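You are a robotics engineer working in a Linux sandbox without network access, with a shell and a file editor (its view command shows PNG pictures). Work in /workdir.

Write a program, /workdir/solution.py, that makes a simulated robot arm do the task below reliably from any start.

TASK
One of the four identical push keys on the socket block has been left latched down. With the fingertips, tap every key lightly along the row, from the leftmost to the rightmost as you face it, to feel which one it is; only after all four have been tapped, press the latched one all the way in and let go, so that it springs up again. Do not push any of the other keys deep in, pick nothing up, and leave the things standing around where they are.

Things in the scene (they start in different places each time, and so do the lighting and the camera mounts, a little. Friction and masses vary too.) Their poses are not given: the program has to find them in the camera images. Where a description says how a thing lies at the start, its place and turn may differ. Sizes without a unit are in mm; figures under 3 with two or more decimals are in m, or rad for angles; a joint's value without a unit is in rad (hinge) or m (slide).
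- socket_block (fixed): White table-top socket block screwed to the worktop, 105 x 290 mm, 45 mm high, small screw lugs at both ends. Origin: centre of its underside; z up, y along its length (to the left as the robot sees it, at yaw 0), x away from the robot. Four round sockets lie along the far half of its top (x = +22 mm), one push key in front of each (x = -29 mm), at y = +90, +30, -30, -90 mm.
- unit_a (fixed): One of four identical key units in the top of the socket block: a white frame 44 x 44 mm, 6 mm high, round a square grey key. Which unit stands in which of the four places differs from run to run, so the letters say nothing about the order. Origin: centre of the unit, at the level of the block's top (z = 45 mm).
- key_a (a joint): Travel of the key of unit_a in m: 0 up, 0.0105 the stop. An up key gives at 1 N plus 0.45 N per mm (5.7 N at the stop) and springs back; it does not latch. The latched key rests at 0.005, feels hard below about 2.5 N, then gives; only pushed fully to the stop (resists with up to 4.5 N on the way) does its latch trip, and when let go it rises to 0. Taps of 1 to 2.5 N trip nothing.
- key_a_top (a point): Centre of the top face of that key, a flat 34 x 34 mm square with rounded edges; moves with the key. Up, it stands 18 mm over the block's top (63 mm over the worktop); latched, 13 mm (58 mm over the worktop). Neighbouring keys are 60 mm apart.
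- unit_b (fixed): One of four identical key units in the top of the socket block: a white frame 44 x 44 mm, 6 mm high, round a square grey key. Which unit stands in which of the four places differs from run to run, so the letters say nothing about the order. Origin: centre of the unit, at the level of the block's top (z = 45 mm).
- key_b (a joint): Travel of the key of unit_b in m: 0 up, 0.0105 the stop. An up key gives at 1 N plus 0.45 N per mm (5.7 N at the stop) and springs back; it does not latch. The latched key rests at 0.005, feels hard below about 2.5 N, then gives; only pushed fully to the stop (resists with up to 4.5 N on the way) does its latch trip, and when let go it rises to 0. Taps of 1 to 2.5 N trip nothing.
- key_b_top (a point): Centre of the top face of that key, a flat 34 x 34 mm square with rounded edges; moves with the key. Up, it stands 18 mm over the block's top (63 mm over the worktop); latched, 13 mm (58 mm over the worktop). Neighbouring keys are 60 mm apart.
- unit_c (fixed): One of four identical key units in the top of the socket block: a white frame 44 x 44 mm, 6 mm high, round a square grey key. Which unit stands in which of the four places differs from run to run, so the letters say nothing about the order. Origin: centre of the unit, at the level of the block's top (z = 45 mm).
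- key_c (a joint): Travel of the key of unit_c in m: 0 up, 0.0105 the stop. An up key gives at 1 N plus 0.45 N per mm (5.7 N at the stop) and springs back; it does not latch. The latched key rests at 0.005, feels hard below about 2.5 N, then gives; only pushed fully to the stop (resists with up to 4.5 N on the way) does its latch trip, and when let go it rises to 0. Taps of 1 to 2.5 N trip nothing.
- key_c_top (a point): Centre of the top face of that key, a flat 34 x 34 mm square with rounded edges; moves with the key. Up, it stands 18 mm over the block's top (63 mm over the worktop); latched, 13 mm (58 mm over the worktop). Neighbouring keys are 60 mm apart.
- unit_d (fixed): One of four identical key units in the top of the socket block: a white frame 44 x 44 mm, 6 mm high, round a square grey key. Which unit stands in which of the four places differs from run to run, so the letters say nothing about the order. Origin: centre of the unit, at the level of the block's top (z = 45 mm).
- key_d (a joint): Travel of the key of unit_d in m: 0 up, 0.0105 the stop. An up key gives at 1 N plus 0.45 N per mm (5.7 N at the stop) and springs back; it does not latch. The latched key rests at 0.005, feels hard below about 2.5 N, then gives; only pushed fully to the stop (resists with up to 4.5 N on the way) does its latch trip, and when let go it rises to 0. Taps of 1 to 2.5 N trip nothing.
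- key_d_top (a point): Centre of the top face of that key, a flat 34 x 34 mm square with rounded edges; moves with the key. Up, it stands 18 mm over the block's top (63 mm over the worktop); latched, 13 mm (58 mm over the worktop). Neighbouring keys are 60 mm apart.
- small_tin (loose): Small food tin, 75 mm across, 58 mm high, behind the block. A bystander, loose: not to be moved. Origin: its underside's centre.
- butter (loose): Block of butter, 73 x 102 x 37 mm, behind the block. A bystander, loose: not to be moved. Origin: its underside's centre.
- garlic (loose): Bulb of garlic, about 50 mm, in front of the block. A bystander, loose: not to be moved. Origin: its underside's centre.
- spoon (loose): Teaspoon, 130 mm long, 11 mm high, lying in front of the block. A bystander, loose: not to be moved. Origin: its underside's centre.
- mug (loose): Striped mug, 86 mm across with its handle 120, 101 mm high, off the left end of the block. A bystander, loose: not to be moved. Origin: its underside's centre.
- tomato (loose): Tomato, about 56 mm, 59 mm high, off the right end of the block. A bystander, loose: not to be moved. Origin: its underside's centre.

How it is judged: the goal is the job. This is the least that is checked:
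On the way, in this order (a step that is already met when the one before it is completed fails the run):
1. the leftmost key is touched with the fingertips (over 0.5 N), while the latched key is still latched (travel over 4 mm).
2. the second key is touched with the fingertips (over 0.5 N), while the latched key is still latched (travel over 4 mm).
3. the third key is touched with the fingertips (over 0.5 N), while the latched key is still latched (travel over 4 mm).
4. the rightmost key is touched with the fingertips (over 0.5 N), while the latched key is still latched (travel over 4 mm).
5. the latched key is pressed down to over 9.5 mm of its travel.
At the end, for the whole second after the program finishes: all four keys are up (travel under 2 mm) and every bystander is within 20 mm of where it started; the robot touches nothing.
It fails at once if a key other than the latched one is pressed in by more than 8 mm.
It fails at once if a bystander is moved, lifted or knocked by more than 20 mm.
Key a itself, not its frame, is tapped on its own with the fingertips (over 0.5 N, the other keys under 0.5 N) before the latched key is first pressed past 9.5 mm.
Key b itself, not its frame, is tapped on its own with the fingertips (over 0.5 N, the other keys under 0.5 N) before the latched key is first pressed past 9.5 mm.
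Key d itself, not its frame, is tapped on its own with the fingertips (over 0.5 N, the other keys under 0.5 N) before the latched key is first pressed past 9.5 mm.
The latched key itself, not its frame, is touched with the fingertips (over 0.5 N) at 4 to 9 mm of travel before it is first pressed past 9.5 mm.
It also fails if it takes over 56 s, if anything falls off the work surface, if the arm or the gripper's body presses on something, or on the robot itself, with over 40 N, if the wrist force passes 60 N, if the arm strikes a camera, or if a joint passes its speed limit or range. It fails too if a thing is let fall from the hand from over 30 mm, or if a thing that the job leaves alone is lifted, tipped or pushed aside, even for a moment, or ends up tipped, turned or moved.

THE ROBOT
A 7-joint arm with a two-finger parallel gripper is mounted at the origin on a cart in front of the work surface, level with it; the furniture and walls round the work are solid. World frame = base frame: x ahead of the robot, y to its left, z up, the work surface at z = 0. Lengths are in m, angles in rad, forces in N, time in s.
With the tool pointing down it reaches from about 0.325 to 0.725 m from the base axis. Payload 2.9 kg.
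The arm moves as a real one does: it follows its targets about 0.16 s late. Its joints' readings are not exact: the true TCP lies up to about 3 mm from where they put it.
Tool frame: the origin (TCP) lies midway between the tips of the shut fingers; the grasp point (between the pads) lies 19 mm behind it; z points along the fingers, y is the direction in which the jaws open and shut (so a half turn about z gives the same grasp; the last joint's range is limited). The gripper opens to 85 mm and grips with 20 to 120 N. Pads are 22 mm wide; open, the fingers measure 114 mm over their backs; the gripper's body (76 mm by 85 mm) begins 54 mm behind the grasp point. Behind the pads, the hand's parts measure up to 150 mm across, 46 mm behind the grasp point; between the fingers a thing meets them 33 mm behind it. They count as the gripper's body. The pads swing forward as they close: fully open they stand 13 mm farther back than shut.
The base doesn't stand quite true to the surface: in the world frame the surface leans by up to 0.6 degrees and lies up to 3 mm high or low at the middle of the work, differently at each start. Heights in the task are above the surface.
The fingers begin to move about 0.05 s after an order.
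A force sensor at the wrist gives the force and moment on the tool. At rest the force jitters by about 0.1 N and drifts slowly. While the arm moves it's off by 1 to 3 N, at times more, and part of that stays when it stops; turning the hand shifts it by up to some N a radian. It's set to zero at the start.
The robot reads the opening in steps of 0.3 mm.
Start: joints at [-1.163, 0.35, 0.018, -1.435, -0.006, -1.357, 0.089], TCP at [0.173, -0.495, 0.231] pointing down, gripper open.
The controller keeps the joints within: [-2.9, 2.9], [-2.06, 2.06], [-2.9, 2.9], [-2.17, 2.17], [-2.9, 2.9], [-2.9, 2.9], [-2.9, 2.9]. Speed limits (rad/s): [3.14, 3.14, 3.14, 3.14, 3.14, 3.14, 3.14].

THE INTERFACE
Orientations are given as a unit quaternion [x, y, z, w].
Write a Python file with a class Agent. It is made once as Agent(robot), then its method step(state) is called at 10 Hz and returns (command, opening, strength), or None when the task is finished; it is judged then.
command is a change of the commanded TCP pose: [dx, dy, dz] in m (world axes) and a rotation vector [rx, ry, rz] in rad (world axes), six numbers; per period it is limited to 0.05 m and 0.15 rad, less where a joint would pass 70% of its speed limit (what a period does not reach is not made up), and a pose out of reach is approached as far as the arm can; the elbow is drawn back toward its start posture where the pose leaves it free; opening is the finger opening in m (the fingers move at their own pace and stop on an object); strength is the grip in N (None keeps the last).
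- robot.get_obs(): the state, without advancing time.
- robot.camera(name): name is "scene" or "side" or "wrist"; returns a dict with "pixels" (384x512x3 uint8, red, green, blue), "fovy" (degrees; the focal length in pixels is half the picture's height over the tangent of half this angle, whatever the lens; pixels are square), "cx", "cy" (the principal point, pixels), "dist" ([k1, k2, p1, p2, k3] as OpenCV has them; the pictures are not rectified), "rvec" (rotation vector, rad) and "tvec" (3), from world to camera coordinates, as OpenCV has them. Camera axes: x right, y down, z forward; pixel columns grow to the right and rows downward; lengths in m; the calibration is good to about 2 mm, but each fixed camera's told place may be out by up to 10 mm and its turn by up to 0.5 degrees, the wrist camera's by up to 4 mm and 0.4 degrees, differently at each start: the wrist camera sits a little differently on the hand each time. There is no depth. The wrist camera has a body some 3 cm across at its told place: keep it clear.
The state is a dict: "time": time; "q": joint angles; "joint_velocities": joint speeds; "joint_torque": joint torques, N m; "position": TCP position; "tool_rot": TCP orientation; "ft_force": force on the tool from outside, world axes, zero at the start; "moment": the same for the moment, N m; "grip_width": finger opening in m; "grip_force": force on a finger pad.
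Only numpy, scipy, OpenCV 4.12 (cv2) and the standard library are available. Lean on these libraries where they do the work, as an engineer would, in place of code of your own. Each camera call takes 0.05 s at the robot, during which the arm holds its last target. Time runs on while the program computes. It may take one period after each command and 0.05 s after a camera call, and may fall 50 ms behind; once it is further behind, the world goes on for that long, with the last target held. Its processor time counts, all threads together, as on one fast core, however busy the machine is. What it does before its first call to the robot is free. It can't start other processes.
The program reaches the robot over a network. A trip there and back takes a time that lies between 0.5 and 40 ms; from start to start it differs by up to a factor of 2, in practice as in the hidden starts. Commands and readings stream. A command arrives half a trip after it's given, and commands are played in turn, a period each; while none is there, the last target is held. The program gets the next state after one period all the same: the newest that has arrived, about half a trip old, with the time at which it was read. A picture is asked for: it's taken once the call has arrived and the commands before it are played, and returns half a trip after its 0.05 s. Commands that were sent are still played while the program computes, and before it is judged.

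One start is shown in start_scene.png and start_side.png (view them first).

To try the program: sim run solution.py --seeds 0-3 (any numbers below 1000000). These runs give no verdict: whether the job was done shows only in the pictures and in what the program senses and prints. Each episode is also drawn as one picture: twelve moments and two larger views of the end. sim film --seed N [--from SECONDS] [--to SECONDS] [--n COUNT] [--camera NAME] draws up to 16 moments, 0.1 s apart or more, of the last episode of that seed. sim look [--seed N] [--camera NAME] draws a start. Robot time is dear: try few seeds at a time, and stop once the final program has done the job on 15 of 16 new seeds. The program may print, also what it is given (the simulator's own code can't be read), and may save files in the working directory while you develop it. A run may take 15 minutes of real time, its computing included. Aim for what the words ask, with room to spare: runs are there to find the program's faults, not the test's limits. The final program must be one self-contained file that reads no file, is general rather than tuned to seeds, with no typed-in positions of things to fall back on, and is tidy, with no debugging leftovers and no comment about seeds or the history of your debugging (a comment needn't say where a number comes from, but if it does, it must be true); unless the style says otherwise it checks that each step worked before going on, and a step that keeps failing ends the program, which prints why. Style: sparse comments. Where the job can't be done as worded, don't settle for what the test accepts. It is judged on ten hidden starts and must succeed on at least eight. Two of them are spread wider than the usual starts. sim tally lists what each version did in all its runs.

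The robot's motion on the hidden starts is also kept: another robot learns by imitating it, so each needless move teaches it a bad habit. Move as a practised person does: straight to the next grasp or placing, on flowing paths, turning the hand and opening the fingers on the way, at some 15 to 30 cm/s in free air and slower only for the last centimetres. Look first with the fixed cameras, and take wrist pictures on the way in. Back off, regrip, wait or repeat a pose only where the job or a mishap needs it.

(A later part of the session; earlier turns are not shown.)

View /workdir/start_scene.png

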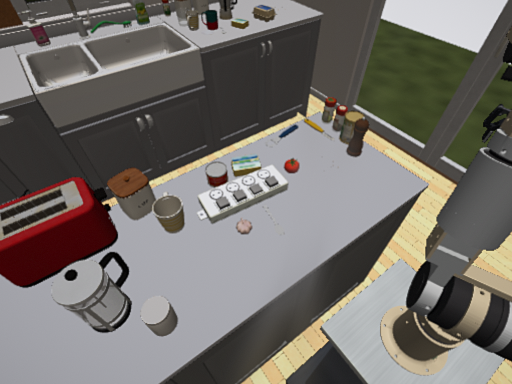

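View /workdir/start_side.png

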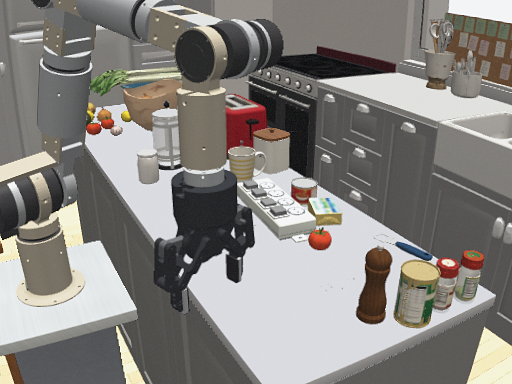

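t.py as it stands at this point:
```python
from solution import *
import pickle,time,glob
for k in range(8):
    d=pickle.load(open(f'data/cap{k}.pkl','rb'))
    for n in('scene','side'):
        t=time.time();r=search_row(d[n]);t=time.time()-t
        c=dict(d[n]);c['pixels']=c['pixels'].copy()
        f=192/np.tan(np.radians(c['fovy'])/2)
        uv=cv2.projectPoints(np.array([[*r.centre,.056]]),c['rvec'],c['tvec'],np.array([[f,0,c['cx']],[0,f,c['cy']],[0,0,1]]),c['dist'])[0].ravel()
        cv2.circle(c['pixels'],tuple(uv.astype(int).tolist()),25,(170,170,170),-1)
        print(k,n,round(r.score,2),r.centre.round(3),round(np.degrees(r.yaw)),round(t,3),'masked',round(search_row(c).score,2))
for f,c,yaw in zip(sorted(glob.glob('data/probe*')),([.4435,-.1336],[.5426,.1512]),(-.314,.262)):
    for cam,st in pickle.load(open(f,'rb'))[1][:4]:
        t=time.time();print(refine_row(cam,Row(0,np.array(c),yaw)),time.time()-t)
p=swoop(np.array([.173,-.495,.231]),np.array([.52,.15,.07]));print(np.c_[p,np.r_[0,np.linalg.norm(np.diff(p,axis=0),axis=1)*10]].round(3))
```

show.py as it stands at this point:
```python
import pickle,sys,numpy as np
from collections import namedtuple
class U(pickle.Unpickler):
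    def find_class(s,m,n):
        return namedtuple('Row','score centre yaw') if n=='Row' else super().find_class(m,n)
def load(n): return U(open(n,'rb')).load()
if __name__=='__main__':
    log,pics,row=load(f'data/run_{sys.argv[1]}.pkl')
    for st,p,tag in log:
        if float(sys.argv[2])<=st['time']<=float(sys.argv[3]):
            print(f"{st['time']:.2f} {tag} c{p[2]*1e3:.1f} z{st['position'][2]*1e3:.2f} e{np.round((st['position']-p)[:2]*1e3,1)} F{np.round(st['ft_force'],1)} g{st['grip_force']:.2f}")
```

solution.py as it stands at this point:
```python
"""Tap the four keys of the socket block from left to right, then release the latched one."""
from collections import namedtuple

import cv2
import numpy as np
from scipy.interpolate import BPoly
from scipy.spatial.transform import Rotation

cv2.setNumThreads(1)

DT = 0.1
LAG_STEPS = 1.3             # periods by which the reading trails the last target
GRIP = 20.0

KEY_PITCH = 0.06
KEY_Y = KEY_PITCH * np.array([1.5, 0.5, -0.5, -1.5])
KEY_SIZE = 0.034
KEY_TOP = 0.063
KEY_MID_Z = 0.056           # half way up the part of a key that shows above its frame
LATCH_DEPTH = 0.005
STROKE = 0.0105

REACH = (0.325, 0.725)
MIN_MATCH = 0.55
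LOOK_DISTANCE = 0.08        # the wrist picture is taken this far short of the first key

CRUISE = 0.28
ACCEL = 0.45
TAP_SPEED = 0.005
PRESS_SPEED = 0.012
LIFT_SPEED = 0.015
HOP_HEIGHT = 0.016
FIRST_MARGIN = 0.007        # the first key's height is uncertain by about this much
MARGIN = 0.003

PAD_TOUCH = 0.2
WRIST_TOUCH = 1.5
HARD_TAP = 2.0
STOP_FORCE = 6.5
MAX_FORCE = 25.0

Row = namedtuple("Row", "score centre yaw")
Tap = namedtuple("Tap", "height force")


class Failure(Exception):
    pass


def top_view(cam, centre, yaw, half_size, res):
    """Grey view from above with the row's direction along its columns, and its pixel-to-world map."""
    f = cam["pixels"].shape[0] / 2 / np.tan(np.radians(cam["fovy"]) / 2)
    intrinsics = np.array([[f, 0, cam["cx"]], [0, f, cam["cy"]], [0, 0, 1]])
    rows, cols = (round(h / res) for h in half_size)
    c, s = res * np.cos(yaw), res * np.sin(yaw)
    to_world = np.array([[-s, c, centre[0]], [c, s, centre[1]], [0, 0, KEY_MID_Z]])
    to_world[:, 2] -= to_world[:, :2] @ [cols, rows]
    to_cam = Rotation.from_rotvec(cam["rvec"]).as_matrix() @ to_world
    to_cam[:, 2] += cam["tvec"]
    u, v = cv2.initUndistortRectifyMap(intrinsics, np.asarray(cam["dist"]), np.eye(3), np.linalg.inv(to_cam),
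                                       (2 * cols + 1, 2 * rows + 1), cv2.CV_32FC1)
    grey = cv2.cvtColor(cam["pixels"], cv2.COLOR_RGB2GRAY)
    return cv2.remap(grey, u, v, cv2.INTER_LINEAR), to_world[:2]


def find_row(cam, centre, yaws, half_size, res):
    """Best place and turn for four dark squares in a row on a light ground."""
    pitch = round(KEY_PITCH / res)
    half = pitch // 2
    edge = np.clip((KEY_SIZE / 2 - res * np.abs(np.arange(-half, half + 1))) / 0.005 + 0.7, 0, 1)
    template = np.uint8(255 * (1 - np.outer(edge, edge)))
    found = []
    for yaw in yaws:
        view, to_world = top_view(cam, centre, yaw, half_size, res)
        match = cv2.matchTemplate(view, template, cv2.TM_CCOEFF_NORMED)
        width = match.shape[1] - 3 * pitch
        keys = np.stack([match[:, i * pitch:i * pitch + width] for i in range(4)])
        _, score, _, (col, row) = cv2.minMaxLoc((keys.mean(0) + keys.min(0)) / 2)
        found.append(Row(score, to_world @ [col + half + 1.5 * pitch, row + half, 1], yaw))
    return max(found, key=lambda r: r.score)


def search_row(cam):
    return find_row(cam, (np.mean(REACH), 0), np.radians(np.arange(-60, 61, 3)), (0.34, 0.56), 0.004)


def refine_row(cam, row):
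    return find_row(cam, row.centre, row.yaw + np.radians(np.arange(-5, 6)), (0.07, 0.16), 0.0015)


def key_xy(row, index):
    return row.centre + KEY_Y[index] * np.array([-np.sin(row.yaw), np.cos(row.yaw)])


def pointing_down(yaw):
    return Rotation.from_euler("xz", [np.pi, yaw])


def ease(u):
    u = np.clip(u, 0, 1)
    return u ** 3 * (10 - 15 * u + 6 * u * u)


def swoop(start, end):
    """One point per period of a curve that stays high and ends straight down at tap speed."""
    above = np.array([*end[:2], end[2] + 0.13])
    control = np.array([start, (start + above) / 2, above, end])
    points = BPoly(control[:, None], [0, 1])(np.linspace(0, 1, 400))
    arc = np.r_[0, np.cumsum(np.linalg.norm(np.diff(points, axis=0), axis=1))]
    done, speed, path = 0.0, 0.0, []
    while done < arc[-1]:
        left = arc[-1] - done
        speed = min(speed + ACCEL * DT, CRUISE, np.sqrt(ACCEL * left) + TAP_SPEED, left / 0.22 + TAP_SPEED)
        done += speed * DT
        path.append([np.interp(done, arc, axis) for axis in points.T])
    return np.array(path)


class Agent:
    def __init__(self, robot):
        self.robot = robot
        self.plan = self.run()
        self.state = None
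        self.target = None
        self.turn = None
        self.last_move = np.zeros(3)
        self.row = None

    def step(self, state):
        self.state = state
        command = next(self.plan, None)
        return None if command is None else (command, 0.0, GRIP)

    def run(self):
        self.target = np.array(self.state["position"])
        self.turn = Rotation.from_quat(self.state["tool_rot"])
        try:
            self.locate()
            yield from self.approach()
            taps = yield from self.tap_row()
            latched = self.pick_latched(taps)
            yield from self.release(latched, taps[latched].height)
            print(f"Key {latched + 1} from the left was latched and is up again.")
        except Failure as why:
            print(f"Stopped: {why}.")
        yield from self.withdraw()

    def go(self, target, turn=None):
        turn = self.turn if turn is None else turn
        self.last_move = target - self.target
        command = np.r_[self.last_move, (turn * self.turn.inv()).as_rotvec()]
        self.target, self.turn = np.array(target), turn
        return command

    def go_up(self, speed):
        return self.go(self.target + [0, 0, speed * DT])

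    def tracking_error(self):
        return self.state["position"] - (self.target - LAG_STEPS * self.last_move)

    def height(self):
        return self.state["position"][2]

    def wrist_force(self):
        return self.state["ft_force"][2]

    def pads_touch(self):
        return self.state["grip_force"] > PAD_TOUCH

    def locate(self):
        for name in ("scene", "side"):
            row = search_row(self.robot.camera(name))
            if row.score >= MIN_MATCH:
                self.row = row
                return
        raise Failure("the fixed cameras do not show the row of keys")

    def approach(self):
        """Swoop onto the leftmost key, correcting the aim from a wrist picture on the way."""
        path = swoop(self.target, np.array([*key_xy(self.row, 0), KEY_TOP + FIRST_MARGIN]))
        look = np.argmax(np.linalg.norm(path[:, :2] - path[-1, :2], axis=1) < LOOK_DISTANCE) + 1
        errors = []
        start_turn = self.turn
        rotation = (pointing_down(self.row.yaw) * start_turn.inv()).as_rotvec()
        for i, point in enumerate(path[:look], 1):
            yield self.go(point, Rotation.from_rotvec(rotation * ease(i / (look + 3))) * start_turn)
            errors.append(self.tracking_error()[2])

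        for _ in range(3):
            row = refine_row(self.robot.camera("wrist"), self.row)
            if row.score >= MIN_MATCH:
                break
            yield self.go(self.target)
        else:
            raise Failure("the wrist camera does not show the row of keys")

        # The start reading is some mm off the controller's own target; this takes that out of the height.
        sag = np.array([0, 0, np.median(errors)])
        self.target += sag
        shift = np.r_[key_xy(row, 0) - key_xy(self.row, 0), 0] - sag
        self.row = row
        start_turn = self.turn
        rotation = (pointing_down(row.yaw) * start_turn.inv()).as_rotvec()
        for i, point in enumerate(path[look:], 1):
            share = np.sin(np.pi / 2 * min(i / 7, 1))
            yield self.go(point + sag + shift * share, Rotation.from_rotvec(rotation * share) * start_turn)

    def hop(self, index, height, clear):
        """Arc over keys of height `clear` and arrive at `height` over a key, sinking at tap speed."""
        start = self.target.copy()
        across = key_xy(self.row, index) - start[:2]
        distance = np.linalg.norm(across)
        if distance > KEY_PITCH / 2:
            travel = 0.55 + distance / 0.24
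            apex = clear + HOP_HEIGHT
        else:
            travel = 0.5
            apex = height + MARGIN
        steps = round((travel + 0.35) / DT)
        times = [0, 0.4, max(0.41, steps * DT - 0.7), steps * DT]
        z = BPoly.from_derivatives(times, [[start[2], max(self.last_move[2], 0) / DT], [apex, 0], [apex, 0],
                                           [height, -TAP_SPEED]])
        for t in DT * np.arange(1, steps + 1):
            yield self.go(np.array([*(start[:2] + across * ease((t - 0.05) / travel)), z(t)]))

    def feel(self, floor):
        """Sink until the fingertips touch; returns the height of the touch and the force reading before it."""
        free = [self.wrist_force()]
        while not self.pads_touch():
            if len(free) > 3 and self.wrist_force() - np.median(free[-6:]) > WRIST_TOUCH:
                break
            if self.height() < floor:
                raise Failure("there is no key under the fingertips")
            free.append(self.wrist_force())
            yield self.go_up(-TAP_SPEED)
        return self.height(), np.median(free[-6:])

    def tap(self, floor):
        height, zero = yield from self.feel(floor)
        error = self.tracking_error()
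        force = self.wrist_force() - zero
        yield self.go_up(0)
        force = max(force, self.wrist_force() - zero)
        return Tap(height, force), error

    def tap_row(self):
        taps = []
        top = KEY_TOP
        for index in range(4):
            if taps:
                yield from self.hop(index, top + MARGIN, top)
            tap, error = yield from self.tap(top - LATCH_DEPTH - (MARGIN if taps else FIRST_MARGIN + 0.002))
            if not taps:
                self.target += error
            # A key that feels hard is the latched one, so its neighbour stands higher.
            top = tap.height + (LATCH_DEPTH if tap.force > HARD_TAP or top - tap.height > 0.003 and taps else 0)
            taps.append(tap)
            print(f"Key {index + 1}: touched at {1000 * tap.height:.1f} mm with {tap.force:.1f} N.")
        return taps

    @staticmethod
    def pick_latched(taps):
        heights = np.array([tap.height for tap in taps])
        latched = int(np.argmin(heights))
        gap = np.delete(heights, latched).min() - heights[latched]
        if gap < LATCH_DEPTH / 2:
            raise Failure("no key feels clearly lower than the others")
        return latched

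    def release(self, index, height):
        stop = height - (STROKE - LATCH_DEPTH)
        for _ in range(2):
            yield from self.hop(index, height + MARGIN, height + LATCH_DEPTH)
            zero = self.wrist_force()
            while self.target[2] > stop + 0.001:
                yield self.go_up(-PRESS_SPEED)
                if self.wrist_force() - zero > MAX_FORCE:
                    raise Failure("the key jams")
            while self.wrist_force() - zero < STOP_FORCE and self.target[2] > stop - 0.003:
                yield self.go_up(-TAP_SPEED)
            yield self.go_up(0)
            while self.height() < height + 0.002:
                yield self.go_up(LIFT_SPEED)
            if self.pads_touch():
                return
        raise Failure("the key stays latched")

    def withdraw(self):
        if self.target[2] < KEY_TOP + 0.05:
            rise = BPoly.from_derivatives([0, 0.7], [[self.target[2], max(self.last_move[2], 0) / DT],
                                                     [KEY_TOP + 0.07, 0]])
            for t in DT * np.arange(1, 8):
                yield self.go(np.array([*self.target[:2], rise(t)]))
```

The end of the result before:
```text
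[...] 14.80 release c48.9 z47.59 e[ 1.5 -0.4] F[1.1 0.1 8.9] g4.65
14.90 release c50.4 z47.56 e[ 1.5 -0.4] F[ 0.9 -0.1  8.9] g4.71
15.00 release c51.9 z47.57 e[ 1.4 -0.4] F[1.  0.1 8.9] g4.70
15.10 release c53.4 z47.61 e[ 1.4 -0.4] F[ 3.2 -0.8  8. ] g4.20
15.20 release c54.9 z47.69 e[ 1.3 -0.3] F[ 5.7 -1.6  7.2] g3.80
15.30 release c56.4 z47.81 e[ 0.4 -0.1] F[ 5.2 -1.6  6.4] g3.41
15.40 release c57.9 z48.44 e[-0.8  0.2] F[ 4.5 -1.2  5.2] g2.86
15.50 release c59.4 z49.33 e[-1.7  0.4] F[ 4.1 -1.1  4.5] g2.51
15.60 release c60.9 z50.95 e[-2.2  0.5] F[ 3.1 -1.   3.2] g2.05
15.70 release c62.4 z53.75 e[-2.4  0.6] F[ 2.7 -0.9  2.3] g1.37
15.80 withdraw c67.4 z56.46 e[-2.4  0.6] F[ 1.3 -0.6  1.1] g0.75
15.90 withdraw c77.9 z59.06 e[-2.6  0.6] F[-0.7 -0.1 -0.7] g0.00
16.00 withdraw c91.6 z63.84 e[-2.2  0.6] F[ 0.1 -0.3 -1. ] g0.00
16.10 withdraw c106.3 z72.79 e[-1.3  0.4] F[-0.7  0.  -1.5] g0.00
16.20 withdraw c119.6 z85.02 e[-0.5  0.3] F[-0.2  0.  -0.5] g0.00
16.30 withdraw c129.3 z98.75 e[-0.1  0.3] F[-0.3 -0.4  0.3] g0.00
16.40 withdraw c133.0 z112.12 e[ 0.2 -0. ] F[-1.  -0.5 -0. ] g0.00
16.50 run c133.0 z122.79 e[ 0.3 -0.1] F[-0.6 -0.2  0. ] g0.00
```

```bash
cd /workdir; cat > wp.py <<'E'
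from show import *
import glob,cv2,os,solution as S
fs=sorted(glob.glob('data/run_*'),key=os.path.getmtime)[-int(sys.argv[1]):]
ims=[]
for f in fs:
    log,pics,row=load(f);c=[p for n,p in pics if n=='wrist'][-1];row=S.Row(*row)
    im=c['pixels'].copy();fl=192/np.tan(np.radians(c['fovy'])/2)
    for i in range(4):
        uv=cv2.projectPoints(np.array([[*S.key_xy(row,i),.063]]),c['rvec'],c['tvec'],np.array([[fl,0,c['cx']],[0,fl,c['cy']],[0,0,1]]),c['dist'])[0].ravel()
        cv2.circle(im,tuple(np.round(uv).astype(int).tolist()),2,(255,0,0),-1)
    cv2.putText(im,f'{f[9:-4]} {row.score:.2f}',(5,375),0,.7,(255,255,0),2);ims.append(im)
while len(ims)%4 and len(ims)>4: ims.append(ims[0]*0)
cv2.imwrite('a.png',np.vstack([np.hstack(ims[i:i+4]) for i in range(0,len(ims),4)])[...,::-1])
E
python3 wp.py 2
```

View /workdir/a.png

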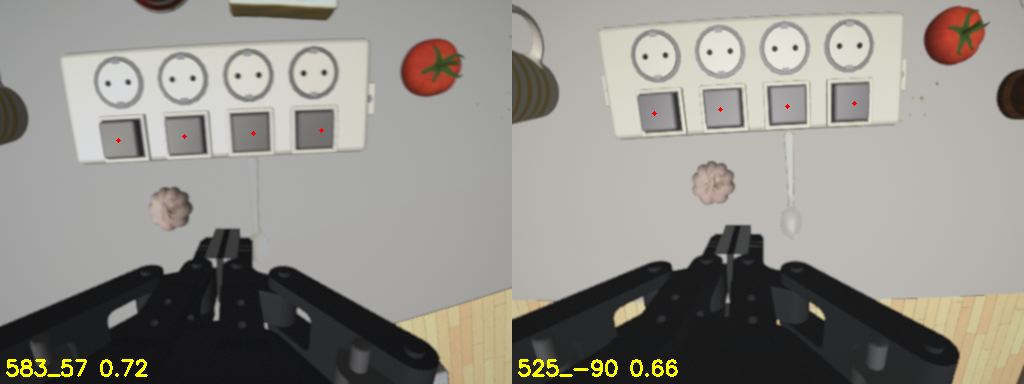

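```bash
cd /workdir; python3 - <<'E'
s=open('solution.py').read()
a=s.index('def top_view');b=s.index('def key_xy')
s=s[:a]+'''def top_view(cam, centre, yaw, half_size, res):
    """Grey view of the level plane through `centre`, the row running across it, and its pixel-to-xy map."""
    f = cam["pixels"].shape[0] / 2 / np.tan(np.radians(cam["fovy"]) / 2)
    intrinsics = np.array([[f, 0, cam["cx"]], [0, f, cam["cy"]], [0, 0, 1]])
    rows, cols = (round(h / res) for h in half_size)
    c, s = res * np.cos(yaw), res * np.sin(yaw)
    to_world = np.column_stack([[-s, c, 0], [c, s, 0], centre])
    to_world[:, 2] -= to_world[:, :2] @ [cols, rows]
    to_cam = Rotation.from_rotvec(cam["rvec"]).as_matrix() @ to_world
    to_cam[:, 2] += cam["tvec"]
    u, v = cv2.initUndistortRectifyMap(intrinsics, np.asarray(cam["dist"]), np.eye(3), np.linalg.inv(to_cam),
                                       (2 * cols + 1, 2 * rows + 1), cv2.CV_32FC1)
    grey = cv2.cvtColor(cam["pixels"], cv2.COLOR_RGB2GRAY)
    return cv2.remap(grey, u, v, cv2.INTER_LINEAR), to_world[:2]


def key_template(res):
    half = round(KEY_PITCH / res) // 2
    edge = np.clip((KEY_SIZE / 2 - res * np.abs(np.arange(-half, half + 1))) / 0.005 + 0.7, 0, 1)
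    return np.uint8(255 * (1 - np.outer(edge, edge)))


def socket_template(res):
    half = round((RING_RADIUS + 0.004) / res)
    radius = res * np.hypot(*np.mgrid[-half:half + 1, -half:half + 1])
    return np.uint8(255 * (1 - np.exp(-((radius - RING_RADIUS) / 0.002) ** 2)))


def best_four(match, pitch):
    """Score and first pixel of the best four matches lying `pitch` columns apart."""
    width = match.shape[1] - 3 * pitch
    cells = np.stack([match[:, i * pitch:i * pitch + width] for i in range(4)])
    _, score, _, first = cv2.minMaxLoc((cells.mean(0) + cells.min(0)) / 2)
    return score, np.array(first)


def search_row(cam, res=0.004):
    """Look for four dark squares in a row anywhere within reach."""
    template, pitch = key_template(res), round(KEY_PITCH / res)
    found = []
    for yaw in np.radians(np.arange(-60, 61, 3)):
        view, to_world = top_view(cam, (np.mean(REACH), 0, KEY_MID_Z), yaw, (0.34, 0.56), res)
        score, first = best_four(cv2.matchTemplate(view, template, cv2.TM_CCOEFF_NORMED), pitch)
        middle = first + len(template) // 2 + [1.5 * pitch, 0]
        found.append(Row(score, to_world @ [*middle, 1], yaw, KEY_TOP))
    return max(found, key=lambda row: row.score)


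def refine_row(cam, row, res=0.001, slack=9):
    """Fix the row from the socket rings, which glare does not wash out; their spacing gives the height."""
    template, pitch = socket_template(res), round(KEY_PITCH / res)
    centre = row.centre + KEY_TO_SOCKET * np.array([np.cos(row.yaw), np.sin(row.yaw)])
    view, to_world = top_view(cam, (*centre, BLOCK_TOP), row.yaw, (0.07, 0.165), res)
    match = cv2.matchTemplate(view, template, cv2.TM_CCOEFF_NORMED)
    _, first = best_four(cv2.dilate(match, np.ones((slack, slack))), pitch)
    scores, rings = [], []
    for i in range(4):
        col, line = np.maximum(first + [i * pitch, 0] - slack, 0)
        window = match[line:line + 2 * slack + 1, col:col + 2 * slack + 1]
        peak = cv2.moments(np.maximum(window - (window.max() - 0.25), 0))
        pixel = np.array([col + peak["m10"] / peak["m00"], line + peak["m01"] / peak["m00"]])
        rings.append(to_world @ [*(pixel + len(template) // 2), 1])
        scores.append(window.max())
    along, middle = np.polyfit(KEY_Y[::-1], rings, 1)
    scale, yaw = np.linalg.norm(along), np.arctan2(-along[0], along[1])
    eye = -Rotation.from_rotvec(cam["rvec"]).inv().apply(cam["tvec"])
    middle = eye + (np.array([*middle, BLOCK_TOP]) - eye) / scale
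    centre = middle[:2] - KEY_TO_SOCKET * np.array([np.cos(yaw), np.sin(yaw)])
    return Row(min(scores), centre, yaw, middle[2] + KEY_TOP - BLOCK_TOP)


'''+s[b:]
s=s.replace('"score centre yaw"','"score centre yaw top"').replace('STROKE = 0.0105\n','STROKE = 0.0105\nBLOCK_TOP = 0.045\nKEY_TO_SOCKET = 0.051\nRING_RADIUS = 0.021\n')
open('solution.py','w').write(s)
E
cat > t.py <<'E'
from solution import *
from show import load
import pickle,time,glob
def pr(r,t=0): print(round(float(r.score),2),(r.centre*1e3).round(1),round(np.degrees(r.yaw),1),round(r.top*1e3,1))
for f,c,yaw in zip(sorted(glob.glob('data/probe*')),([.4435,-.1336],[.5426,.1512]),(-.314,.262)):
    print(f)
    for cam,st in pickle.load(open(f,'rb'))[1][:4]:
        t=time.time();pr(refine_row(cam,Row(0,np.array(c),yaw,0)))
print(time.time()-t)
for f in glob.glob('data/run_*'):
    log,pics,row=load(f);print(f);r=search_row(pics[0][1]);pr(r);pr(refine_row(pics[1][1],r))
    pr(refine_row(pics[1][1],Row(0,r.centre+[.02,-.02],r.yaw+.05,0)))
    pr(refine_row(pics[1][1],Row(0,r.centre+[-.1,-.02],r.yaw+.05,0)))
E
python3 t.py
```

```text
data/probe_1583.pkl
0.38 [ 452.6 -134. ] -17.3 67.6
0.82 [ 452.2 -133.4] -17.3 67.2
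0.82 [ 452. -133.] -17.2 65.7
0.84 [ 451.7 -132.7] -17.2 64.5
data/probe_2268.pkl
0.14 [527.1 112.9] 15.3 64.7
0.36 [542.1 150.6] 14.7 62.5
0.84 [540.8 150.8] 14.7 62.1
0.85 [540.  150.7] 14.9 61.0
0.0015938282012939453
data/run_525_-90.pkl
0.77 [521.3 -82.3] 3.0 63.0
0.8 [525.9 -90.2] 1.9 60.4
0.79 [525.9 -90.2] 1.9 60.3
0.17 [ 433.7 -107.9] 6.4 59.8
data/run_583_57.pkl
0.81 [573.3  72. ] -15.0 63.0
0.84 [583.8  58.9] -15.0 59.4
0.84 [583.8  58.9] -15.0 59.4
0.14 [512.1  43.7] -12.1 65.9
```

```bash
cd /workdir; python3 - <<'E'
s=open('solution.py').read()
s=s.replace('''    along, middle = np.polyfit(KEY_Y[::-1], rings, 1)
''','''    clearest = np.argsort(scores)[0 if min(scores) > MIN_MATCH else 1:]
    along, middle = np.polyfit(KEY_Y[::-1][clearest], np.array(rings)[clearest], 1)
''').replace('Row(min(scores), centre','Row(scores[clearest[0]], centre')
a=s.index('REACH =');b=s.index('Row = named')
s=s[:a]+'''REACH = (0.325, 0.725)
MIN_MATCH = 0.55
LOOK_DISTANCE = 0.055       # the wrist picture is taken this far short of the first key

CRUISE = 0.28
ACCEL = 0.45
TAP_SPEED = 0.005           # keeps the overshoot after a touch near 1 mm
PRESS_SPEED = 0.012
HOP_HEIGHT = 0.018
FIRST_MARGIN = 0.006        # slow stretch above a key whose height has only been seen
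MARGIN = 0.003              # the same once a height has been felt

PAD_TOUCH = 0.2
WRIST_TOUCH = 1.5
HARD_TAP = 1.8
STOP_FORCE = 6.5

'''+s[b:]
a=s.index('class Agent')
s=s[:a]+'''class Agent:
    def __init__(self, robot):
        self.robot = robot
        self.plan = self.run()
        self.state = None
        self.target = None
        self.turn = None
        self.last_move = np.zeros(3)
        self.row = None

    def step(self, state):
        self.state = state
        command = next(self.plan, None)
        return None if command is None else (command, 0.0, GRIP)

    def run(self):
        self.target = np.array(self.state["position"])
        self.turn = Rotation.from_quat(self.state["tool_rot"])
        try:
            self.locate()
            yield from self.approach()
            index, height = yield from self.find_latched()
            yield from self.unlatch(index, height)
            print(f"Key {index + 1} from the left was latched and is up again.")
        except Failure as why:
            print(f"Stopped: {why}.")
        yield from self.withdraw()

    def go(self, target, turn=None):
        turn = self.turn if turn is None else turn
        self.last_move = target - self.target
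        command = np.r_[self.last_move, (turn * self.turn.inv()).as_rotvec()]
        self.target, self.turn = np.array(target), turn
        return command

    def go_to_height(self, z):
        return self.go(np.array([*self.target[:2], z]))

    def sink(self, speed):
        return self.go_to_height(self.target[2] - speed * DT)

    def offset(self):
        """Reading less own target: the start reading is some mm off the controller's start target."""
        return self.state["position"] - (self.target - LAG_STEPS * self.last_move)

    def height(self):
        return self.state["position"][2]

    def wrist_force(self):
        return self.state["ft_force"][2]

    def pads_touch(self):
        return self.state["grip_force"] > PAD_TOUCH

    def locate(self):
        for name in ("scene", "side"):
            row = search_row(self.robot.camera(name))
            if row.score >= MIN_MATCH:
                self.row = row
                return
        raise Failure("the fixed cameras do not show the row of keys")

    def over_first_key(self):
        return np.array([*key_xy(self.row, 0), self.row.top + FIRST_MARGIN])

    def follow(self, points, shares):
        """Run through the points while turning the hand square to the row; returns the height offsets seen."""
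        start = self.turn
        rotation = (pointing_down(self.row.yaw) * start.inv()).as_rotvec()
        offsets = []
        for point, share in zip(points, shares):
            yield self.go(point, Rotation.from_rotvec(rotation * share) * start)
            offsets.append(self.offset()[2])
        return offsets

    def approach(self):
        """Swoop onto the leftmost key, correcting the aim from a wrist picture on the way."""
        path = swoop(self.target, self.over_first_key())
        look = np.argmax(np.linalg.norm(path[:, :2] - path[-1, :2], axis=1) < LOOK_DISTANCE) + 1
        offsets = yield from self.follow(path[:look], ease(np.arange(1, look + 1) / (look + 2)))
        for _ in range(4):
            row = refine_row(self.robot.camera("wrist"), self.row)
            if row.score >= MIN_MATCH:
                break
            yield self.go(self.target)
        else:
            raise Failure("the wrist camera does not show the sockets")
        self.row = row
        offset = np.array([0, 0, np.median(offsets)])
        self.target += offset
        shares = np.sin(np.pi / 2 * np.minimum(np.arange(1, len(path) - look + 1) / 6, 1))
        correction = np.outer(shares, self.over_first_key() - path[-1] - offset)
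        yield from self.follow(path[look:] + offset + correction, shares)

    def hop(self, index, height, speed):
        """Glide over to a key and arrive at `height` above it, sinking at `speed`."""
        start = self.target.copy()
        across = key_xy(self.row, index) - start[:2]
        travel = 0.45 + np.linalg.norm(across) / 0.25
        steps = round((travel + 0.3) / DT)
        z = BPoly.from_derivatives([0, steps * DT - 0.65, steps * DT],
                                   [[start[2], 0], [start[2], 0], [height, -speed]])
        for t in DT * np.arange(1, steps + 1):
            yield self.go(np.array([*(start[:2] + across * ease(t / travel)), z(t)]))

    def lift(self, height):
        """Flick straight up off a key; returns the highest wrist force reading meanwhile."""
        start, peak = self.target[2], self.wrist_force()
        for share in (0.35, 0.75, 1.0):
            yield self.go_to_height(start + share * (height + HOP_HEIGHT - start))
            peak = max(peak, self.wrist_force())
        return peak

    def tap(self):
        """Sink until the fingertips touch, and come straight off again."""
        free = [self.wrist_force()]
        while not self.pads_touch():
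            if len(free) > 3 and self.wrist_force() - np.median(free[-6:]) > WRIST_TOUCH:
                break
            if self.height() < self.row.top - LATCH_DEPTH - 2 * FIRST_MARGIN:
                raise Failure("there is no key under the fingertips")
            free.append(self.wrist_force())
            yield self.sink(TAP_SPEED)
        height, offset = self.height(), self.offset()
        peak = yield from self.lift(height)
        return Tap(height, peak - np.median(free[-6:]), offset)

    def tap_row(self):
        """Tap all four keys, starting from just above the leftmost; returns their heights."""
        first = yield from self.tap()
        self.target[:2] += first.offset[:2]
        taps = [first]
        # A first key that feels hard is the latched one, so its neighbour stands higher.
        top = first.height + (LATCH_DEPTH if first.force > HARD_TAP else 0)
        for index in range(1, 4):
            yield from self.hop(index, top + MARGIN, TAP_SPEED)
            taps.append((yield from self.tap()))
            top = max(tap.height for tap in taps)
        print("Taps:", ", ".join(f"{1000 * tap.height:.1f} mm at {tap.force:.1f} N" for tap in taps))
        return np.array([tap.height for tap in taps])

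    def find_latched(self):
        for attempt in range(2):
            if attempt:
                yield from self.hop(0, self.row.top + FIRST_MARGIN, TAP_SPEED)
            heights = yield from self.tap_row()
            index = int(np.argmin(heights))
            gaps = np.delete(heights, index) - heights[index]
            if np.all(np.abs(gaps - LATCH_DEPTH) < 0.003):
                return index, heights[index]
        raise Failure("no key feels one latch depth lower than the others")

    def press(self, height):
        """Push the key, whose top is at `height`, in until its stop is felt."""
        stop = height - (STROKE - LATCH_DEPTH)
        zero = self.wrist_force()
        while self.target[2] > stop - 0.004:
            if self.pads_touch() and self.wrist_force() - zero > STOP_FORCE:
                return
            yield self.sink(PRESS_SPEED if self.target[2] > stop + 0.001 else TAP_SPEED)

    def let_go(self, height):
        """Ease off the key; True if it follows the fingertips up past its latched `height`."""
        goal = height + LATCH_DEPTH - 0.001
        for _ in range(20):
            yield self.go_to_height(self.target[2] + max(0.45 * (goal - self.target[2]), TAP_SPEED * DT))
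            if self.height() > height + 0.0015:
                return self.pads_touch()
        return False

    def unlatch(self, index, height):
        for _ in range(2):
            yield from self.hop(index, height + MARGIN, PRESS_SPEED)
            yield from self.press(height)
            if (yield from self.let_go(height)):
                return
            yield from self.lift(height + LATCH_DEPTH)
            yield from self.hop(index, height + LATCH_DEPTH + MARGIN, TAP_SPEED)
            if (yield from self.tap()).height > height + LATCH_DEPTH / 2:
                return
        raise Failure("the key stays latched")

    def withdraw(self):
        clear = KEY_TOP + 0.06
        if self.target[2] < clear:
            z = BPoly.from_derivatives([0, 0.6], [[self.target[2], max(self.last_move[2], 0) / DT], [clear, 0]])
            for t in DT * np.arange(1, 7):
                yield self.go_to_height(z(t))
'''
s=s.replace('"height force"','"height force offset"')
open('solution.py','w').write(s)
E
sed -i "s/'score centre yaw'/'score centre yaw top'/" show.py; rm data/run_*
cat > t.py <<'E'
from solution import *
# predicted ring visibility (pixels of margin) at the look moment
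Rct=np.array([[0,1,0],[-.9659,0,-.259],[-.259,0,.9659]]);pc=np.array([.0663,.0164,-.1414])
for x in(.38,.5,.66):
  for y in(-.25,0,.28):
    o=[]
    for yaw in np.radians([-35,0,35]):
        row=Row(1,np.array([x,y]),yaw,.063);p=swoop(np.array([.173,-.495,.231]),np.array([*key_xy(row,0),.069]))
        l=np.argmax(np.linalg.norm(p[:,:2]-p[-1,:2],axis=1)<LOOK_DISTANCE);q=.5*p[l-1]+.5*p[l-2]
        m=[]
        for i in range(4):
            P=np.r_[key_xy(row,i)+.051*np.array([np.cos(yaw),np.sin(yaw)]),.045]
            c=Rct@(pointing_down(yaw).inv().apply(P-q)-pc);uv=276*c[:2]/c[2];m.append(int(min(256-abs(uv[0]),192-abs(uv[1]))-276*.025/c[2]))
        o.append((sorted(m)[:2],len(p)-l-1))
    print(x,y,o)
E
python3 t.py; cat solution.py tail.py > dev.py; sim run dev.py --seeds 4-6; f=$(ls -t data/run_* | head -1); f=${f#data/run_}; python3 show.py ${f%.pkl} 2.2 60
```

```text
0.38 -0.25 [([102, 102], np.int64(10)), ([66, 66], np.int64(10)), ([25, 25], np.int64(10))]
0.38 0 [([123, 123], np.int64(10)), ([78, 78], np.int64(9)), ([40, 40], np.int64(9))]
0.38 0.28 [([119, 138], np.int64(10)), ([88, 88], np.int64(9)), ([45, 45], np.int64(9))]
0.5 -0.25 [([83, 83], np.int64(10)), ([38, 38], np.int64(10)), ([28, 28], np.int64(10))]
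0.5 0 [([109, 109], np.int64(10)), ([66, 66], np.int64(9)), ([18, 18], np.int64(10))]
0.5 0.28 [([123, 124], np.int64(9)), ([75, 75], np.int64(9)), ([36, 36], np.int64(9))]
0.66 -0.25 [([69, 69], np.int64(10)), ([34, 34], np.int64(9)), ([15, 15], np.int64(10))]
0.66 0 [([94, 94], np.int64(9)), ([47, 47], np.int64(9)), ([6, 6], np.int64(10))]
0.66 0.28 [([110, 110], np.int64(9)), ([56, 56], np.int64(9)), ([22, 22], np.int64(9))]
seed 4: ran (15.8 s)
  peaks (forces smoothed over 0.04 s; joint_speed as a share of its limit): {'wrist_N': 10.13, 'joint_speed': 0.16}
  printed:
    Taps: 64.9 mm at 0.3 N, 65.1 mm at 0.9 N, 60.4 mm at 2.5 N, 65.4 mm at 1.0 N
    Key 3 from the left was latched and is up again.
    log 486_-15 row Row(score=np.float32(0.7945116), centre=array([ 0.48606154, -0.01465152]), yaw=np.float64(-0.2606269741070233), top=np.float64(0.06120872740403625))
seed 5: ran (16.3 s)
  peaks (forces smoothed over 0.04 s; joint_speed as a share of its limit): {'wrist_N': 11.13, 'joint_speed': 0.16}
  printed:
    Taps: 57.3 mm at 1.0 N, 60.4 mm at 4.5 N, 61.1 mm at 1.2 N, 61.0 mm at 1.0 N
    Key 1 from the left was latched and is up again.
    log 499_168 row Row(score=np.float32(0.6509967), centre=array([0.4989631 , 0.16841823]), yaw=np.float64(-0.1454884384794682), top=np.float64(0.05915161227307407))
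seed 6: ran (16.9 s)
  peaks (forces smoothed over 0.04 s; joint_speed as a share of its limit): {'wrist_N': 11.65, 'joint_speed': 0.16}
  printed:
    Taps: 63.5 mm at 0.7 N, 63.0 mm at 1.4 N, 58.5 mm at 2.4 N, 63.2 mm at 1.5 N
    Key 3 from the left was latched and is up again.
    log 581_94 row Row(score=np.float32(0.80641645), centre=array([0.58081028, 0.09388528]), yaw=np.float64(-0.08616721083699758), top=np.float64(0.06477818326129707))
seed 4 drawn, picture: /workdir/pics/film_15_4.png
seed 5 drawn, picture: /workdir/pics/film_15_5.png
seed 6 drawn, picture: /workdir/pics/film_15_6.png
3 run
2.25 follow c190.7 z202.03 e[-40.7 -58.8] F[-0.6 -0.4 -0.1] g0.00
2.35 follow c186.1 z198.70 e[-40.7 -58.9] F[-0.6  0.6  0.2] g0.00
2.45 follow c180.9 z194.95 e[-40.8 -59.5] F[-0.9  0.   0.2] g0.00
2.55 follow c174.9 z190.73 e[-40.9 -60.8] F[-0.4 -0.5  1. ] g0.00
2.65 follow c168.0 z185.92 e[-40.5 -61.2] F[-0.5 -0.6  1.2] g0.00
2.75 follow c159.7 z180.47 e[-39.8 -60.6] F[-0.6 -0.5 -0.5] g0.00
2.85 follow c150.6 z174.12 e[-37.9 -58.2] F[-0.7 -0.1  0.1] g0.00
2.95 follow c140.6 z166.65 e[-34.6 -53.6] F[-1.1 -0.2 -0.8] g0.00
3.05 follow c129.7 z158.17 e[-30.8 -47.2] F[-0.1  0.6  0.5] g0.00
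3.15 follow c120.1 z148.77 e[-23.8 -37.5] F[-0.2  1.6  0.6] g0.00
3.30 follow c107.8 z135.42 e[-14.  -21.8] F[-0.5  0.4  0.5] g0.00
3.40 follow c95.8 z125.32 e[ -8.7 -17.3] F[-0.5  0.4  0.7] g0.00
3.50 follow c85.1 z113.12 e[ -4.6 -10.9] F[ 0.1  0.4 -0. ] g0.00
3.60 follow c78.2 z100.74 e[-1.6 -5.7] F[-0.3  0.1  0.1] g0.00
3.70 follow c74.3 z90.33 e[ 0.8 -2.3] F[-0.8  0.3 -0.4] g0.00
3.80 follow c72.2 z83.40 e[ 3.2 -1. ] F[0.1 0.4 0.2] g0.00
3.90 follow c71.1 z77.41 e[ 2.6 -0.8] F[-0.4  0.3 -0.3] g0.00
4.00 follow c70.8 z73.28 e[ 1.5 -0.3] F[-0.5  0.2 -0.1] g0.00
4.10 tap c70.3 z70.96 e[ 0.9 -0. ] F[-0.4 -0.1  0. ] g0.00
4.20 tap c69.8 z69.47 e[0.1 0.1] F[-0.1  0.1  0. ] g0.00
4.30 tap c69.3 z68.20 e[-0.8  0. ] F[-0.4  0.1  0.2] g0.00
4.40 tap c68.8 z67.06 e[-1.6 -0.1] F[-0.2  0.3 -0. ] g0.00
4.50 tap c68.3 z65.98 e[-2.4 -0.3] F[-0.5 -0.4 -0.4] g0.00
4.60 tap c67.8 z65.88 e[-1.8 -0.1] F[-0.5 -0.5  0.2] g0.00
4.70 tap c67.3 z65.87 e[-1.2  0.2] F[-0.5 -0.2  0.1] g0.00
4.80 tap c66.8 z65.62 e[-0.8  0.3] F[-0.4 -0.3  0.1] g0.00
4.90 tap c66.3 z65.27 e[-0.6  0.4] F[-0.5  0.  -0.1] g0.00
5.00 tap c65.8 z64.88 e[-0.4  0.5] F[-0.5 -0.1 -0. ] g0.00
5.10 tap c65.3 z64.44 e[-0.4  0.5] F[-0.5 -0.2 -0. ] g0.00
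5.20 tap c64.8 z63.96 e[-0.4  0.8] F[-0.6 -0.3 -0.1] g0.00
5.30 lift c70.6 z63.53 e[-0.5  1.7] F[-0.5 -0.6  0.7] g0.36
5.40 lift c77.3 z63.67 e[-0.5  1.7] F[-0.7 -0.4  0.1] g0.00
5.50 lift c81.5 z65.11 e[-0.6  2.9] F[-0.3 -0.3  0.5] g0.00
5.60 hop c81.5 z67.54 e[-1.   2.6] F[-0.6 -0.1 -0.3] g0.00
5.70 hop c81.5 z72.84 e[0.3 8.7] F[-0.5  0.4  0.5] g0.00
5.80 hop c81.5 z76.26 e[ 1.5 21. ] F[-1.3  0.3 -0. ] g0.00
5.90 hop c81.3 z79.53 e[ 4.  33.7] F[-0.3  1.   0.4] g0.00
6.00 hop c79.6 z80.72 e[ 4.3 36.9] F[-0.5  0.8 -0.1] g0.00
6.10 hop c76.9 z80.09 e[ 3.6 28.8] F[-1.2 -0.3  0.8] g0.00
6.20 hop c73.6 z78.79 e[ 2.6 15.2] F[-1.   0.3  0.7] g0.00
6.30 hop c70.4 z76.36 e[2.3 2.1] F[-0.6 -0.1  0.2] g0.00
6.40 hop c67.8 z74.33 e[ 1.4 -8.4] F[-2.3 -2.1  0.7] g0.00
6.50 hop c66.5 z72.54 e[ 1.3 -3.6] F[-0.2 -0.4 -0.1] g0.00
6.60 tap c66.0 z71.44 e[1.  2.1] F[-0.1 -0.5  0.2] g0.00
6.70 tap c65.5 z68.64 e[0.2 3.7] F[-0.4  0.5 -0.4] g0.00
6.80 tap c65.0 z66.49 e[0.5 0.4] F[-0.2  0.1  0.3] g0.00
6.90 tap c64.5 z64.95 e[ 0.5 -1.2] F[-0.4 -0.3  0.1] g0.00
7.00 tap c64.0 z63.78 e[ 0.4 -1.8] F[-0.5 -0.   0.1] g0.00
7.10 lift c70.0 z63.04 e[ 0.4 -1.8] F[-0.4 -0.1  1.2] g0.48
7.20 lift c76.8 z62.75 e[ 0.4 -1.8] F[-0.1 -0.4  1.3] g0.54
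7.30 lift c81.0 z62.86 e[-0.7 -1.9] F[0.1 0.2 1.6] g0.51
7.40 hop c81.0 z65.48 e[-2.4 -0.5] F[-0.4  0.2 -0. ] g0.00
7.50 hop c81.0 z71.50 e[-0.8  7.5] F[-0.3 -0.4  0. ] g0.00
7.60 hop c81.0 z75.30 e[ 0.7 21.7] F[-0.4 -0.2  0. ] g0.00
7.70 hop c80.8 z78.04 e[ 2.8 35.1] F[-0.3  1.4  0.4] g0.00
7.80 hop c79.2 z80.27 e[ 4.5 36.2] F[-0.6  0.2  0.5] g0.00
7.90 hop c76.5 z79.69 e[ 3.8 27.6] F[-0.4 -0.3  0.6] g0.00
8.00 hop c73.4 z78.30 e[ 2.6 13.9] F[-0.1 -0.3 -0.2] g0.00
8.10 hop c70.3 z75.98 e[2.  0.7] F[-0.9 -0.6 -0. ] g0.00
8.20 hop c67.8 z74.50 e[ 0.5 -7.9] F[-0.6 -2.5  0.2] g0.00
8.30 hop c66.5 z72.76 e[ 1.  -2.9] F[-0.4 -1.2 -0.4] g0.00
8.40 tap c66.0 z71.02 e[1.2 3.2] F[-0.3  0.1  0.2] g0.00
8.50 tap c65.5 z68.18 e[0.8 2.6] F[-0.5 -0.   0. ] g0.00
8.60 tap c65.0 z66.20 e[ 0.8 -0.5] F[-0.6  0.1  0.2] g0.00
8.70 tap c64.5 z64.77 e[ 0.7 -1.9] F[-0.3  0.1  0.4] g0.00
8.80 tap c64.0 z63.78 e[ 0.6 -2.5] F[-0.4  0.1  0.1] g0.00
8.90 tap c63.5 z63.03 e[ 0.5 -2.1] F[-0.5 -0.1  0.3] g0.00
9.00 tap c63.0 z62.36 e[ 0.4 -1.6] F[-0.3  0.3  0.3] g0.00
9.10 tap c62.5 z61.81 e[ 0.3 -1.1] F[-0.3  0.1  0.1] g0.00
9.20 tap c62.0 z61.30 e[ 0.3 -0.6] F[-0.4 -0.2  0.1] g0.00
9.30 tap c61.5 z60.79 e[ 0.2 -0.1] F[-0.2 -0.3  0.1] g0.00
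9.40 tap c61.0 z60.26 e[0.1 0.5] F[-0.1 -0.5 -0.1] g0.00
9.50 tap c60.5 z59.77 e[0.1 0.7] F[-0.2 -0.3 -0.1] g0.00
9.60 tap c60.0 z59.26 e[ 0.2 -0.1] F[-0.1 -0.3  0.2] g0.00
9.70 tap c59.5 z58.77 e[ 0.2 -0.3] F[-0.1 -0.1  0.3] g0.11
9.80 lift c65.5 z58.52 e[ 0.2 -0.3] F[-0.5  0.8  2.5] g1.10
9.90 lift c72.3 z58.48 e[ 0.2 -0.4] F[-0.7  1.7  2.5] g1.11
10.00 lift c76.5 z58.50 e[ 0.  -0.5] F[1.4 1.6 2.2] g1.09
10.10 hop c76.5 z60.67 e[-4.1 -1.4] F[-3.  -0.3  0.7] g0.00
10.20 hop c76.5 z66.96 e[-1.6  5.7] F[-0.1 -0.4  0.5] g0.00
10.30 hop c76.5 z70.79 e[ 0.5 19.9] F[-0.2 -0.2  0.2] g0.00
10.40 hop c76.4 z72.94 e[ 2.4 32.9] F[-1.1  0.8 -0.3] g0.00
10.50 hop c75.3 z75.44 e[ 4.9 34.9] F[-0.2  1.1  0.7] g0.00
10.60 hop c73.5 z75.64 e[ 4.8 27. ] F[-0.4 -0.4  0.2] g0.00
10.70 hop c71.4 z74.40 e[ 3.1 13.6] F[ 0.2 -1.   0.1] g0.00
10.80 hop c69.3 z72.74 e[1.8 0.4] F[-0.2 -0.2 -0.9] g0.00
10.90 hop c67.5 z71.86 e[-0.  -6.7] F[-0.8 -1.6  0.3] g0.00
11.00 hop c66.5 z70.47 e[ 1.  -1.5] F[ 0.2 -1.5  0.2] g0.00
11.10 tap c66.0 z69.86 e[1.4 3.1] F[-0.4  2.  -0. ] g0.00
11.20 tap c65.5 z68.22 e[ 1.2 -0. ] F[0.2 0.1 0. ] g0.00
11.30 tap c65.0 z66.31 e[ 0.9 -2.4] F[-0.5 -0.4  0.2] g0.00
11.40 tap c64.5 z64.90 e[ 0.7 -2.7] F[-0.4 -0.1  0.2] g0.00
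11.50 tap c64.0 z63.85 e[ 0.5 -2.1] F[-0.4 -0.   0.1] g0.00
11.60 lift c70.1 z63.24 e[ 0.5 -2. ] F[-0.5 -0.2  1.1] g0.44
11.70 lift c76.9 z63.06 e[ 0.5 -2. ] F[-0.2 -0.3  1.3] g0.48
11.80 lift c81.2 z63.11 e[-0. -2.] F[ 1.6 -0.   1.6] g0.46
11.90 hop c81.2 z65.56 e[-3.4 -3.5] F[-1.  -0.2 -0.1] g0.00
12.00 hop c81.2 z71.91 e[ -2.9 -10.7] F[-0.7 -0.3  0.6] g0.00
12.10 hop c81.2 z75.70 e[ -3.  -23.1] F[-0.7 -0.2  0.3] g0.00
12.20 hop c80.9 z77.40 e[ -3.4 -34.3] F[-0.4 -0.5  0.5] g0.00
12.30 hop c78.9 z78.87 e[ -3.2 -37.3] F[-0.1 -1.   0.6] g0.00
12.40 hop c75.4 z80.68 e[ -1.9 -28.7] F[-0.5  0.1  0.9] g0.00
12.50 hop c71.3 z81.00 e[ -0.4 -14.4] F[0.2 0.  0.6] g0.00
12.60 hop c67.1 z77.30 e[-1.4 -1. ] F[-0.3  1.2  0.1] g0.00
12.70 hop c63.6 z72.98 e[-0.3 -0.1] F[-0.9 -0.3  0. ] g0.00
12.80 hop c61.5 z69.17 e[1.3 0.8] F[-0.9  0.2  0.1] g0.00
12.90 press c60.3 z65.94 e[2.8 0.8] F[-0.2  0.3  0.1] g0.00
13.00 press c59.1 z62.42 e[2.  0.9] F[-0.6 -0.1 -0.1] g0.00
13.10 press c57.9 z60.00 e[1.3 0.8] F[-0.4 -0.1 -0. ] g0.00
13.20 press c56.7 z58.44 e[1.  0.1] F[-0.6  1.1  2.1] g1.14
13.30 press c55.5 z57.31 e[1. 0.] F[-0.5  1.2  2.6] g1.39
13.40 press c54.3 z55.97 e[ 1. -0.] F[-0.6  2.4  3.1] g1.66
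13.50 press c53.1 z54.61 e[ 1.  -0.1] F[-1.1  3.9  3.7] g1.88
13.60 press c52.6 z53.25 e[ 1.  -0.2] F[-1.   4.1  4. ] g1.98
13.70 let_go c57.1 z52.96 e[ 1.  -0.2] F[-1.5  4.6 11.1] g5.77
13.80 let_go c59.5 z52.96 e[ 0.9 -0.2] F[-1.2  4.4 10.9] g5.36
13.90 let_go c60.9 z52.99 e[ 1.  -0.2] F[-1.1  4.4 10.6] g5.16
14.00 let_go c61.6 z52.99 e[ 0.9 -0.2] F[0.9 4.7 9.2] g4.68
14.10 let_go c62.1 z53.10 e[ 0.9 -0.2] F[3.2 4.6 7.8] g3.90
14.20 let_go c62.6 z53.38 e[ 0.8 -0.2] F[4.1 4.7 6.5] g3.21
14.30 let_go c63.1 z53.84 e[ 0.2 -0.9] F[2.9 3.8 6. ] g2.92
14.40 let_go c63.6 z54.16 e[-0.1 -1.2] F[3.  3.7 5.6] g2.78
14.50 let_go c64.1 z54.56 e[-0.3 -1.5] F[2.8 3.8 5.4] g2.62
14.60 let_go c64.6 z55.01 e[-0.3 -1.5] F[2.6 4.  5. ] g2.48
14.70 let_go c65.1 z55.72 e[-0.7 -1.9] F[2.7 2.9 4.5] g2.24
14.80 let_go c65.6 z57.76 e[-1.  -2.3] F[1.4 2.8 3.7] g1.73
14.90 let_go c66.1 z59.64 e[-1.2 -2.7] F[0.2 2.6 3. ] g1.29
15.00 withdraw c70.7 z61.10 e[-1.2 -2.9] F[-0.6  1.7  2.2] g0.95
15.10 withdraw c81.3 z62.63 e[-1.2 -2.9] F[-0.6  1.   1. ] g0.58
15.20 withdraw c94.9 z66.41 e[-1.  -3.1] F[ 0.   0.1 -0.6] g0.00
15.30 withdraw c108.5 z74.80 e[-0.5 -2.7] F[-0.5 -0.2 -0.3] g0.00
15.40 withdraw c118.9 z86.76 e[ 0.  -2.7] F[ 0.1  0.5 -0.4] g0.00
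15.50 withdraw c123.0 z99.72 e[ 0.4 -2.7] F[-0.5 -0.5  0.3] g0.00
15.60 run c123.0 z110.65 e[ 0.6 -1.9] F[-0.1  0.2 -0.1] g0.00
```

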